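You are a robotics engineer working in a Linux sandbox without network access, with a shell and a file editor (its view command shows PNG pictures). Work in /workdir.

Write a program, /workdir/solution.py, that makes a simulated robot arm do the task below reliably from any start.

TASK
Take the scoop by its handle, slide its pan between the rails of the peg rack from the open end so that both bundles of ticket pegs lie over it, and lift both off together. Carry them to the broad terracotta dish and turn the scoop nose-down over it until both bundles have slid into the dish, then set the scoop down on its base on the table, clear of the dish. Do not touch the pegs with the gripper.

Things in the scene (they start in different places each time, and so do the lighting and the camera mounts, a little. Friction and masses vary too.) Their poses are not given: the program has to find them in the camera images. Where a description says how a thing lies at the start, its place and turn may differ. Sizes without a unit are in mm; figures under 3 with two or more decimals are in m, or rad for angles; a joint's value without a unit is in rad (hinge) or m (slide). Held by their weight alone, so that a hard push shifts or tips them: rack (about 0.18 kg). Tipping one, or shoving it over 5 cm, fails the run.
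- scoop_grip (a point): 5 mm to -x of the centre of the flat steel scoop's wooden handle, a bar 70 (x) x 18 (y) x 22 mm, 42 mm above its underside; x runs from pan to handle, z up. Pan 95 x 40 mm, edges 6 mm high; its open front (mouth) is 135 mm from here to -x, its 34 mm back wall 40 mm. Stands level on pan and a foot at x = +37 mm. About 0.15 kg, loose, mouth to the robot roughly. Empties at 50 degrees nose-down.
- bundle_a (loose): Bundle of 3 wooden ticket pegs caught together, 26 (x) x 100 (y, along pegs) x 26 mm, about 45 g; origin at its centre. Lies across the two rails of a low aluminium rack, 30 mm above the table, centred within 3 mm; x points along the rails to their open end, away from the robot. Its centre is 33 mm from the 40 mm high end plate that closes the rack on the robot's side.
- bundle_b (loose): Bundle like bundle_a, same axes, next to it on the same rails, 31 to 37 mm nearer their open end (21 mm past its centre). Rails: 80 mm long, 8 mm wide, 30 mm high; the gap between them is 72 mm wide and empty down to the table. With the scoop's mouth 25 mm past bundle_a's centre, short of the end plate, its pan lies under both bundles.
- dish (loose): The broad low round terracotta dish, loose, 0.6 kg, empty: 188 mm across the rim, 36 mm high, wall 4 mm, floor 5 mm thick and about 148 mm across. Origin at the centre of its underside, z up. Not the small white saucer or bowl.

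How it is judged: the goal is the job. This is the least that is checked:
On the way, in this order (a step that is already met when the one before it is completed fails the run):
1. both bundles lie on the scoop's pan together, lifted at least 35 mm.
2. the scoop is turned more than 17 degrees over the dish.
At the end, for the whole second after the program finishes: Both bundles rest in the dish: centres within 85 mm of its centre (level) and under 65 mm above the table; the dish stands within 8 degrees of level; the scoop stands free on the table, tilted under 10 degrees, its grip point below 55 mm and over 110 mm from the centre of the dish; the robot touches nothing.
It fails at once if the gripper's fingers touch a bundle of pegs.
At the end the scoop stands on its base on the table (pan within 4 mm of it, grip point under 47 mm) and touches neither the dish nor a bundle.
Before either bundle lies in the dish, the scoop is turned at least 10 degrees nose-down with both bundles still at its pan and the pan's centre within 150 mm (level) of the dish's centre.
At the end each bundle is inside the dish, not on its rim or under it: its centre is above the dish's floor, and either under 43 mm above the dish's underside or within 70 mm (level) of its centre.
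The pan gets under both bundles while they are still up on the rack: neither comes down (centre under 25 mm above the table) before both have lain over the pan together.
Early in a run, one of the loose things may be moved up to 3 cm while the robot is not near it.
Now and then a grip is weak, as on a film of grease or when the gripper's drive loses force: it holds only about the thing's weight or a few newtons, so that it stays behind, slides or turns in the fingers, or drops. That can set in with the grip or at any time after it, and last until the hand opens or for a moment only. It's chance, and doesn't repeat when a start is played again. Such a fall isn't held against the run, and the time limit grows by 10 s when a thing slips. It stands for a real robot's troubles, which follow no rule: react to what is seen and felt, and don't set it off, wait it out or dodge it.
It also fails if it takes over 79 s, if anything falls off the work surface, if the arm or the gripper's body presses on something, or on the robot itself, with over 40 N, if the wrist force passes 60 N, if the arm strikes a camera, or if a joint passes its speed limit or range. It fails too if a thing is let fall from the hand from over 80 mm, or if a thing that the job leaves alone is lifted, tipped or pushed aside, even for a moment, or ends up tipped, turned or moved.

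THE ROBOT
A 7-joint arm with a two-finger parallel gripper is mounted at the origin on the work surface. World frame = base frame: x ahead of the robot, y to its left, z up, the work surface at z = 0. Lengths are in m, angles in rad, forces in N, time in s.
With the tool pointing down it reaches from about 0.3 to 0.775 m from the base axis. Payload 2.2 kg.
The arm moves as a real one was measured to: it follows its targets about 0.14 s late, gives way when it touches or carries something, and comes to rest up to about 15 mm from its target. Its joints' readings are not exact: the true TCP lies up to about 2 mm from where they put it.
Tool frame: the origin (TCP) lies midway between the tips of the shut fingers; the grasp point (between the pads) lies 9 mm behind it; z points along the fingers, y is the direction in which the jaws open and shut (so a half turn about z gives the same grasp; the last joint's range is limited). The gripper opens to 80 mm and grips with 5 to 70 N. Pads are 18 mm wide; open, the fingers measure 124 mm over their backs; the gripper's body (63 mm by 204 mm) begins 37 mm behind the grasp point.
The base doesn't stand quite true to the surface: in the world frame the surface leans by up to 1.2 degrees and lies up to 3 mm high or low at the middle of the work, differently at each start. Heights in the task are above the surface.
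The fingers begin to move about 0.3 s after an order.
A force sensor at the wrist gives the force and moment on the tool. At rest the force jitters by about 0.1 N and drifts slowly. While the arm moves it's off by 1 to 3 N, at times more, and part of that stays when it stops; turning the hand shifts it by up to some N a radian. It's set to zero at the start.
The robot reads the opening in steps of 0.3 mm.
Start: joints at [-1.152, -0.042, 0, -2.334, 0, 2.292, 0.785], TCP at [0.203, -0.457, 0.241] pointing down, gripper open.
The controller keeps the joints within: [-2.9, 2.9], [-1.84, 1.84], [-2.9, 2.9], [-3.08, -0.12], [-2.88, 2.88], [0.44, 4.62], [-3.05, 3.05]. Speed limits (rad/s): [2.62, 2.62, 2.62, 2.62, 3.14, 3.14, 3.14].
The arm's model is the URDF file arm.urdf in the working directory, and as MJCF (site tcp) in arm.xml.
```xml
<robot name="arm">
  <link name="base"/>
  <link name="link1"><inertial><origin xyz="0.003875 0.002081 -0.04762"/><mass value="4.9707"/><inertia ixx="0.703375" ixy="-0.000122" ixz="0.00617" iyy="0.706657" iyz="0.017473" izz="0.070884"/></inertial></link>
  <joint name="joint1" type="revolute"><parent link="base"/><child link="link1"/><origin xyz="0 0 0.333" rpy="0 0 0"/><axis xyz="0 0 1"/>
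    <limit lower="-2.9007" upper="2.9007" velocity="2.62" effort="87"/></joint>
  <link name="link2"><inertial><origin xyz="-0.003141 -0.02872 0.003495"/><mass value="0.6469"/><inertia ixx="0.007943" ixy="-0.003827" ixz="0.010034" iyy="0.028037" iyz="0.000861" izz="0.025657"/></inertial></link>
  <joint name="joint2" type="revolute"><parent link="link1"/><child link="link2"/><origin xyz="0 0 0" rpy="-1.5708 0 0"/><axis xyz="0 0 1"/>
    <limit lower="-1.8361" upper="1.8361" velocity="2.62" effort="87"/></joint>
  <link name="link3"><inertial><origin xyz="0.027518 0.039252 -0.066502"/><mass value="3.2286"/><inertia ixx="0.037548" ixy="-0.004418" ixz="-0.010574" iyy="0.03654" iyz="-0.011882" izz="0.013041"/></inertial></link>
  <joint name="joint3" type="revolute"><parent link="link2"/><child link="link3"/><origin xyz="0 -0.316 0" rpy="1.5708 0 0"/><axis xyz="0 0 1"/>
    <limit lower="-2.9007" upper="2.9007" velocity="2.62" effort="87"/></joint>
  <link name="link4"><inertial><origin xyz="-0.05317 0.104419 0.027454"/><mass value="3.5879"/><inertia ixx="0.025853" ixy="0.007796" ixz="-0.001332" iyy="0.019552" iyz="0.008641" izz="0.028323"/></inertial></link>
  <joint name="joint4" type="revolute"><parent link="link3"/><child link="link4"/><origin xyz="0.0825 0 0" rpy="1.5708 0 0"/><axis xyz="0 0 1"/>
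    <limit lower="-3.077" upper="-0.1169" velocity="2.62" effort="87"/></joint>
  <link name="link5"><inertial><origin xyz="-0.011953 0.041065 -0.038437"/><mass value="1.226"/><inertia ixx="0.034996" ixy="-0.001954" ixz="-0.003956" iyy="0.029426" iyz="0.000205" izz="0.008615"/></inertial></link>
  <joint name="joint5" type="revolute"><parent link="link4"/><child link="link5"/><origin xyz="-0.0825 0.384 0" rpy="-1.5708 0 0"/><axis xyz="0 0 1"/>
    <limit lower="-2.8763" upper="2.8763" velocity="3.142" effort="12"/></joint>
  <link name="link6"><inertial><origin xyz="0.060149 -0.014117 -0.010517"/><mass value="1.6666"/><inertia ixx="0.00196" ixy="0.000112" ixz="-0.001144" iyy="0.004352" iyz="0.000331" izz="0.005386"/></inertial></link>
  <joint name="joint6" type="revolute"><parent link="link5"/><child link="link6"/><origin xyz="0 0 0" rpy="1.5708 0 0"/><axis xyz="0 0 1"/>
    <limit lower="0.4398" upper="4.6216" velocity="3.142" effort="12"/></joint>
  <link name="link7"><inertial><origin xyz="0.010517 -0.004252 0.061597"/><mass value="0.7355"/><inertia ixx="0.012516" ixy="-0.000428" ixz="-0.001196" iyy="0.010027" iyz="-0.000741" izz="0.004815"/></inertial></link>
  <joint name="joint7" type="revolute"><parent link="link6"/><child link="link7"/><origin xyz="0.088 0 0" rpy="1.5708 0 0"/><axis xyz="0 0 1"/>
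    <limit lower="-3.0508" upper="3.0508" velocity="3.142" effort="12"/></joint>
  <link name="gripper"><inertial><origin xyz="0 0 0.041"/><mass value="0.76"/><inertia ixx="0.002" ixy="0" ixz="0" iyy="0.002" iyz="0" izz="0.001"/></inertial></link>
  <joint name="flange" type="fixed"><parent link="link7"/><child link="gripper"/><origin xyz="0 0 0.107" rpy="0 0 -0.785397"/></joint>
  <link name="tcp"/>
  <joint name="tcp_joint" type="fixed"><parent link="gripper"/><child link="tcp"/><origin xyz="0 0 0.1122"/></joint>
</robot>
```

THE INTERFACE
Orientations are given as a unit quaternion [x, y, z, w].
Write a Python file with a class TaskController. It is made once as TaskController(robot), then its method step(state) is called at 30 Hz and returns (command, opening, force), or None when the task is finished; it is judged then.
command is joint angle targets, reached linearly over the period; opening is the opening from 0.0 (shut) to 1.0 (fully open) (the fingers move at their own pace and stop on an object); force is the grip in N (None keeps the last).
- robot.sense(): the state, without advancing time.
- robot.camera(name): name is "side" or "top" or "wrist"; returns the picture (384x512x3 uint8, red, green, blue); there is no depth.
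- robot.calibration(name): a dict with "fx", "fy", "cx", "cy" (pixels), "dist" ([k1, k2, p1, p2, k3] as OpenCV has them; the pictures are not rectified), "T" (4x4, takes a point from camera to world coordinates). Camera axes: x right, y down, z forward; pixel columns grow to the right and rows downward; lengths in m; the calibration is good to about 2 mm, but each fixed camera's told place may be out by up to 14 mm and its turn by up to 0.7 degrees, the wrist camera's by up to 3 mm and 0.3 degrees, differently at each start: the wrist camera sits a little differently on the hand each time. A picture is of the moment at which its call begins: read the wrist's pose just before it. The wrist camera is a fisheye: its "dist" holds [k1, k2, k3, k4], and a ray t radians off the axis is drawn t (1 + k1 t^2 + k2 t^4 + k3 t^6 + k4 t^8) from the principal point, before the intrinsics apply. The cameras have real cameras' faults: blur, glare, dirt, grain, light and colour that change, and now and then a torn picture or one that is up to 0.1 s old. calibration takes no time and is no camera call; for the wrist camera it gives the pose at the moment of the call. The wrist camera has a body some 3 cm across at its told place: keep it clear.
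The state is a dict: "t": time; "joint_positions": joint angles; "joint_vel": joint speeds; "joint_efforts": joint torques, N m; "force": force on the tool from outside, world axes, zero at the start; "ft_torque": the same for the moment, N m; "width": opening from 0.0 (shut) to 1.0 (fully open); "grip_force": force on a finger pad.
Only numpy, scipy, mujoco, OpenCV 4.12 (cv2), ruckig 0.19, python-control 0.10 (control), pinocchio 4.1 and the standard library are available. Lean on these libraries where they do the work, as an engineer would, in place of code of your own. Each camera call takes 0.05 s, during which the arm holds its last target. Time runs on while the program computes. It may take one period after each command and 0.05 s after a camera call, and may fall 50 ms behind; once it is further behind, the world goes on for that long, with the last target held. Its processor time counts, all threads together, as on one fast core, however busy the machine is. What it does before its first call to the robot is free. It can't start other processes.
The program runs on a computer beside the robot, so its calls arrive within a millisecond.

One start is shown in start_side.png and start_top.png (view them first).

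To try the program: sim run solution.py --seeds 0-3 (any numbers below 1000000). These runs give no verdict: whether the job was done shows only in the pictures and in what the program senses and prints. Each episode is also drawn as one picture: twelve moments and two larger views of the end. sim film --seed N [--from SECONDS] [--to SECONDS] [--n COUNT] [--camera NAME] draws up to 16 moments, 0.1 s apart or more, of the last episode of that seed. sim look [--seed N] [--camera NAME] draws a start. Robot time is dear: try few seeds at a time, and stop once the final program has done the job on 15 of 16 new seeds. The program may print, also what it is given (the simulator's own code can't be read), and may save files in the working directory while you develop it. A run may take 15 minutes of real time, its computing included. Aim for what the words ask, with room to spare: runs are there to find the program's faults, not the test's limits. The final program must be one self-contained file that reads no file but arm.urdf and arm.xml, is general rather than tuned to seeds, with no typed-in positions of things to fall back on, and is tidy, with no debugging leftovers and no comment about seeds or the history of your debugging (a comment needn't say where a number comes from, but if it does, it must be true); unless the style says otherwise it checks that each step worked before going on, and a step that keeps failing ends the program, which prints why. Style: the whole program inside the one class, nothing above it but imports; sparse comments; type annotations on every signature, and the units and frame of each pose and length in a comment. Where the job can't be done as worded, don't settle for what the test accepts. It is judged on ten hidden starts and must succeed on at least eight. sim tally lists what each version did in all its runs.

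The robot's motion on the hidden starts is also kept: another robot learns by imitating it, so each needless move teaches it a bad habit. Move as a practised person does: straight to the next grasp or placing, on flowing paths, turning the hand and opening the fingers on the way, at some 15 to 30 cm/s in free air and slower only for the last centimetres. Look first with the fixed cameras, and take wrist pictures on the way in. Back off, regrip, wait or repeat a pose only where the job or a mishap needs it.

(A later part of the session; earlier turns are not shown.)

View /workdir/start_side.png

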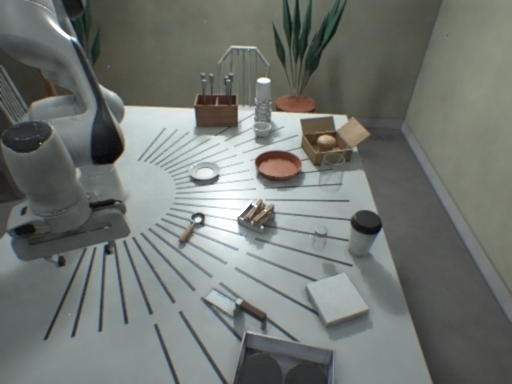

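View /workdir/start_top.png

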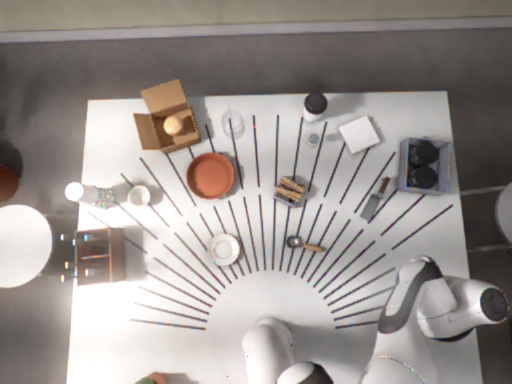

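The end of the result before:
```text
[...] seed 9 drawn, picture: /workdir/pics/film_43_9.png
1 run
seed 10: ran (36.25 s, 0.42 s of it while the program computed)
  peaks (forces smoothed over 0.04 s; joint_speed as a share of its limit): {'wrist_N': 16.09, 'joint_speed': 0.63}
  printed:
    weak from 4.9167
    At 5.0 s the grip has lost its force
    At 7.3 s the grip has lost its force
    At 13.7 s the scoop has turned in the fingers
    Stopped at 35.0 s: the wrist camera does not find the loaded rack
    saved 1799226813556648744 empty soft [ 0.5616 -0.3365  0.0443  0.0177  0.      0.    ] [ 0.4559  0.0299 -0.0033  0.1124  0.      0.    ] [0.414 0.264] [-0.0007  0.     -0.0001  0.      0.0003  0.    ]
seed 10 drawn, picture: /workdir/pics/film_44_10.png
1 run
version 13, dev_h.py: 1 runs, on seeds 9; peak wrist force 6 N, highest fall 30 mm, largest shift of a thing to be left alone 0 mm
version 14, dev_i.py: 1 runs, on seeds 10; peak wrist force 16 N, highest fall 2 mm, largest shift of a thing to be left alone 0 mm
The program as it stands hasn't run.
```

```bash
cd /workdir && python show.py 0420 9.5 18 1 | awk '$1>9.5 && $1<18'; cp /tmp/a.png /tmp/a8.png; cp /tmp/b.png /tmp/b8.png; echo; python show.py 8744 10 17 1 | awk '$1>4 && $2!="lip"'
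```

View /tmp/a.png

View /tmp/b.png

View /workdir/pics/film_44_10.png

```text
9.55 lip 0.0836 0.0575 -7
9.55 hold -0.048 0.5465 [ 0.006  -0.0131 -0.1571]
9.63 rack [0.49   0.053  0.1624] 1.0 [0.491  0.0505 0.0021 0.1536 0.     0.    ] 0.4132
9.8 lip 0.0805 0.0539 -7
9.8 hold -0.0328 0.5234 [ 0.008 -0.008 -0.   ]
9.92 rack [0.489  0.0563 0.1047] 0.444 [0.4932 0.0542 0.0019 0.1733 0.     0.    ] 0.3516
10.05 lip 0.0571 0.0153 2
10.05 hold -0.0575 0.5749 [ 0.0036 -0.0082 -0.0524]
10.17 rack [0.4938 0.0523 0.1047] 0.5008 [0.491  0.0526 0.0012 0.1522 0.     0.    ] 0.3442
10.3 lip 0.047 0.0142 2
10.3 hold -0.0651 0.5833 [ 0.0067 -0.0092 -0.1571]
13.12 scoop [0.609  0.0724 0.1637] 1.0 [0.6107 0.0741 0.0433 0.17   0.     0.    ] 0.5613
13.37 scoop [0.6107 0.0741 0.17  ] 1.0 [0.6116 0.0746 0.0433 0.1732 0.     0.    ] 0.5419
14.25 hold 0.0084 0.3767 [ 0.0087 -0.0022  0.2094]
14.5 hold 0.0229 0.3792 [0.0026 0.005  0.3142]
14.75 hold -0.0039 0.3514 [ 0.      0.     -0.0524]
15.0 hold -0.0138 0.3411 [ 0.0027 -0.0085 -0.1571]
15.25 hold -0.0236 0.3806 [ 0.0042  0.0038 -0.0524]
15.5 hold -0.0434 0.4264 [ 0.  0. -0.]
15.75 pan 0.054
15.75 hold -0.0494 0.4354 [ 0.006  -0.0131 -0.1571]
16.0 pan 0.054
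16.0 hold -0.0582 0.4914 [ 0.0038 -0.0042 -0.0524]
16.25 pan 0.056
16.25 hold -0.0598 0.5028 [ 0.  0. -0.]
16.5 pan 0.054
16.5 hold -0.055 0.4651 [ 0.0038 -0.0042 -0.0524]
16.75 dish [ 0.37 -0.32  0.  ] 0.802
16.75 pan 0.056
16.75 hold -0.0257 0.4796 [ 0.0038 -0.0042 -0.0524]
17.0 dish [ 0.366 -0.324  0.   ] 0.836
17.0 pan 0.056
17.0 hold -0.0108 0.4523 [ 0.0036 -0.0082 -0.0524]
17.25 dish [ 0.368 -0.326  0.   ] 0.7414
17.25 pan 0.056
17.25 hold -0.0373 0.4668 [ 0.006  -0.0131 -0.1571]
17.5 dish [ 0.368 -0.324  0.   ] 0.6255
17.5 pan 0.056
17.5 hold -0.0089 0.4501 [ 0.  0. -0.]
17.75 dish [ 0.364 -0.328  0.   ] 0.491
17.75 pan 0.056
17.75 hold -0.0293 0.4285 [ 0.  0. -0.]

4.03 scoop [ 0.5393 -0.3345  0.0038] 1.0 [ 0.5394 -0.3348  0.0443  0.004   0.      0.    ] 0.5742
6.12 scoop [ 0.539  -0.3346  0.004 ] 1.0 [ 0.5389 -0.3367  0.0443  0.0033  0.      0.    ] 0.5879
6.37 scoop [ 0.5389 -0.3367  0.0033] 1.0 [ 0.539  -0.3359  0.0443  0.0096  0.      0.    ] 0.5899
7.18 hold -0.0117 0.5845 [ 0.    -0.004 -0.   ]
8.5 scoop [ 0.5399 -0.337   0.0037] 1.0 [ 0.5397 -0.3376  0.0443  0.0315  0.      0.    ] 0.603
8.75 scoop [ 0.5397 -0.3376  0.0315] 1.0 [ 0.54   -0.3372  0.0443  0.035   0.      0.    ] 0.5958
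9.67 hold -0.001 0.5926 [ 0.0034 -0.0122 -0.0524]
9.92 hold -0.0022 0.585 [ 0.0034 -0.0122 -0.0524]
10.17 hold 0.005 0.6195 [-0.001   0.0039  0.2618]
10.42 hold -0.0042 0.5965 [ 0.0067 -0.0128 -0.1047]
10.67 hold -0.0026 0.6317 [0.     0.     0.0524]
10.92 hold -0.0163 0.6328 [0.     0.     0.0524]
11.17 hold -0.0139 0.6042 [ 0.0067 -0.0128 -0.1047]
11.28 rack [0.445  0.06   0.1047] 0.3093 [0.4454 0.0712 0.     0.0588 0.     0.    ] 0.4497
11.42 hold -0.012 0.6424 [ 0.0067 -0.0128 -0.1047]
11.53 rack [0.4484 0.0632 0.1047] 0.4163 [ 0.4465  0.0669 -0.0004  0.093   0.      0.    ] 0.4377
11.67 hold -0.0034 0.6466 [0.     0.     0.0524]
11.78 rack [0.4449 0.0651 0.1047] 0.5382 [0.4463 0.0636 0.0002 0.0619 0.     0.    ] 0.4291
11.92 hold -0.0006 0.6459 [ 0.004 -0.004 -0.   ]
12.0 rack [0.4463 0.0669 0.0619] 1.0 [0.4432 0.0671 0.0007 0.0434 0.     0.    ] 0.4313
12.17 hold -0.0103 0.6074 [ 0.0002 -0.004   0.0524]
12.28 rack [0.4448 0.063  0.1047] 0.5591 [0.4444 0.0675 0.0012 0.1319 0.     0.    ] 0.3952
12.42 hold -0.0452 0.5998 [ 0.0034 -0.0122 -0.0524]
12.53 rack [0.4483 0.063  0.1047] 0.6279 [0.4471 0.0657 0.0019 0.1051 0.     0.    ] 0.3979
12.67 hold -0.03 0.568 [ 0.0034 -0.0122 -0.0524]
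12.92 hold -0.0304 0.5822 [0.     0.     0.1047]
13.17 hold 0.0009 0.4779 [0.0084 0.0095 0.5236]
13.42 hold 0.0977 0.5042 [0.009  0.0089 1.0996]
13.67 hold 0.1243 0.4938 [0.0155 0.0069 1.2043]
14.55 indish 0.0
14.8 indish 0.0
15.05 indish 0.0
15.3 indish 0.0001
15.55 indish 0.0
21.62 scoop [ 0.5261 -0.3332  0.0023] 1.0 [ 0.5327 -0.3393  0.0443  0.0118  0.      0.    ] 0.3959
21.87 scoop [ 0.5261 -0.3332  0.0023] 1.0 [ 0.5324 -0.34    0.0443  0.006   0.      0.    ] 0.3904
22.12 scoop [ 0.5261 -0.3332  0.0023] 1.0 [ 0.5329 -0.3407  0.0443  0.0037  0.      0.    ] 0.3971
23.7 scoop [ 0.5361 -0.3412  0.    ] 0.9981 [ 0.5332 -0.3399  0.042   0.0077  0.      0.    ] 0.4828
23.95 scoop [ 0.5372 -0.3402  0.    ] 0.9988 [ 0.5329 -0.3399  0.042   0.0087  0.      0.    ] 0.4735
24.2 scoop [ 0.5371 -0.3402  0.    ] 1.0042 [ 0.5331 -0.3393  0.0412  0.013   0.      0.    ] 0.4725
24.45 scoop [ 0.5371 -0.3402  0.    ] 1.0193 [ 0.5321 -0.3402  0.0398  0.0043  0.      0.    ] 0.4791
24.62 scoop [ 0.5329 -0.3399  0.0087] 1.0 [ 0.5317 -0.3395  0.039   0.0118  0.      0.    ] 0.4979
24.87 scoop [ 0.5321 -0.3395  0.0118] 1.0 [ 0.5324 -0.3392  0.0398  0.0077  0.      0.    ] 0.4936
25.68 hold 0.0445 0.454 [0.002  0.0053 0.4189]
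25.93 hold 0.0355 0.4446 [0.0039 0.0008 0.2094]
26.18 hold 0.0131 0.4728 [0.0039 0.0008 0.2094]
26.43 hold 0.0132 0.4774 [0.0039 0.0008 0.2094]
26.68 hold 0.0191 0.4864 [0.0039 0.0008 0.2094]
26.93 hold 0.0077 0.4926 [0.0039 0.0008 0.2094]
27.18 hold 0.0136 0.4578 [0.0079 0.0013 0.1571]
27.3 rack [0.3963 0.0944 0.1047] 0.0148 [0.3954 0.1129 0.     0.1707 0.     0.    ] 0.2151
27.43 hold 0.0144 0.492 [0.0028 0.0049 0.2618]
27.55 rack [ 0.4323 -0.0016 -0.1047] 0.1646 [ 0.4324 -0.0085  0.0026 -0.0207  0.      0.    ] 0.2236
27.68 hold 0.0221 0.4972 [0.0039 0.0008 0.2094]
27.8 rack [0.4443 0.0144 0.    ] 0.4419 [0.4468 0.0181 0.005  0.0525 0.     0.    ] 0.314
27.93 hold 0.043 0.4849 [0.0028 0.0049 0.2618]
28.02 rack [0.4468 0.0181 0.0525] 1.0 [0.4649 0.0417 0.005  0.1724 0.     0.    ] 0.3698
28.18 hold 0.0171 0.4954 [0.0039 0.0008 0.2094]
28.27 rack [0.4559 0.0299 0.1124] 1.0 [0.4673 0.0368 0.005  0.1354 0.     0.    ] 0.2569
28.43 hold 0.0164 0.495 [0.0028 0.0049 0.2618]
28.52 rack [0.4559 0.0299 0.1124] 1.0 [0.4503 0.0351 0.005  0.0363 0.     0.    ] 0.2273
28.68 hold 0.0168 0.5055 [0.0028 0.0049 0.2618]
28.77 rack [0.4559 0.0299 0.1124] 1.0 [0.45   0.0402 0.005  0.165  0.     0.    ] 0.2582
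28.93 hold 0.0148 0.5039 [0.0039 0.0008 0.2094]
29.02 rack [0.4559 0.0299 0.1124] 1.0 [0.4495 0.0399 0.005  0.1579 0.     0.    ] 0.2647
29.18 hold 0.0135 0.503 [0.0039 0.0008 0.2094]
29.27 rack [0.4559 0.0299 0.1124] 1.0 [0.4486 0.0394 0.003  0.1465 0.     0.    ] 0.2582
29.43 hold 0.013 0.5026 [0.0039 0.0008 0.2094]
29.52 rack [0.4559 0.0299 0.1124] 1.0 [0.4485 0.0395 0.0026 0.1546 0.     0.    ] 0.2593
29.68 hold 0.013 0.5026 [0.0039 0.0008 0.2094]
29.77 rack [0.4559 0.0299 0.1124] 1.0 [0.4483 0.0398 0.0021 0.1555 0.     0.    ] 0.2618
29.93 hold 0.0132 0.5028 [0.0028 0.0049 0.2618]
30.02 rack [0.4559 0.0299 0.1124] 1.0 [ 0.4614  0.0277 -0.005  -0.0953  0.      0.    ] 0.2362
30.18 hold 0.0124 0.5021 [0.0039 0.0008 0.2094]
30.27 rack [0.4559 0.0299 0.1124] 1.0 [ 0.4633  0.0279 -0.005   0.0802  0.      0.    ] 0.2321
30.43 hold 0.0146 0.5037 [0.0039 0.0008 0.2094]
30.52 rack [0.4559 0.0299 0.1124] 1.0 [ 0.4664  0.0263 -0.003   0.1073  0.      0.    ] 0.2386
30.68 hold 0.0129 0.5029 [0.0039 0.0008 0.2094]
30.77 rack [0.4559 0.0299 0.1124] 1.0 [ 0.466   0.0268 -0.003   0.0973  0.      0.    ] 0.2403
30.93 hold 0.0162 0.5048 [0.0028 0.0049 0.2618]
31.02 rack [0.4559 0.0299 0.1124] 1.0 [ 0.4662  0.0268 -0.0033  0.0931  0.      0.    ] 0.2404
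31.18 indish 0.0
31.18 hold 0.0168 0.5074 [0.0039 0.0008 0.2094]
31.43 hold 0.0257 0.4788 [0.0028 0.0049 0.2618]
31.68 hold -1e-04 0.4862 [ 0.  0. -0.]
31.93 hold 0.0343 0.4831 [0.0028 0.0049 0.2618]
32.18 hold 0.0181 0.4884 [0.0028 0.0049 0.2618]
32.43 hold 0.0142 0.4875 [0.0039 0.0008 0.2094]
32.68 hold -0.0015 0.4547 [ 0.  0. -0.]
32.93 hold 0.0121 0.4754 [0.0039 0.0008 0.2094]
33.18 hold 0.0066 0.4524 [0.0039 0.0008 0.2094]
33.43 hold 0.0269 0.4529 [0.0071 0.0097 0.9425]
34.08 scoop [ 0.5393 -0.3348  0.0038] 1.0 [ 0.5517 -0.3353  0.0443  0.0198  0.      0.    ] 0.4556
34.33 scoop [ 0.5517 -0.3353  0.0198] 1.0 [ 0.5616 -0.3348  0.0443  0.0191  0.      0.    ] 0.5092
34.58 scoop [ 0.5566 -0.335   0.0194] 1.0 [ 0.5577 -0.3366  0.0443 -0.0118  0.      0.    ] 0.4242
34.83 scoop [ 0.5577 -0.3353  0.0191] 1.0 [ 0.5624 -0.3365  0.0443  0.0177  0.      0.    ] 0.4089
```

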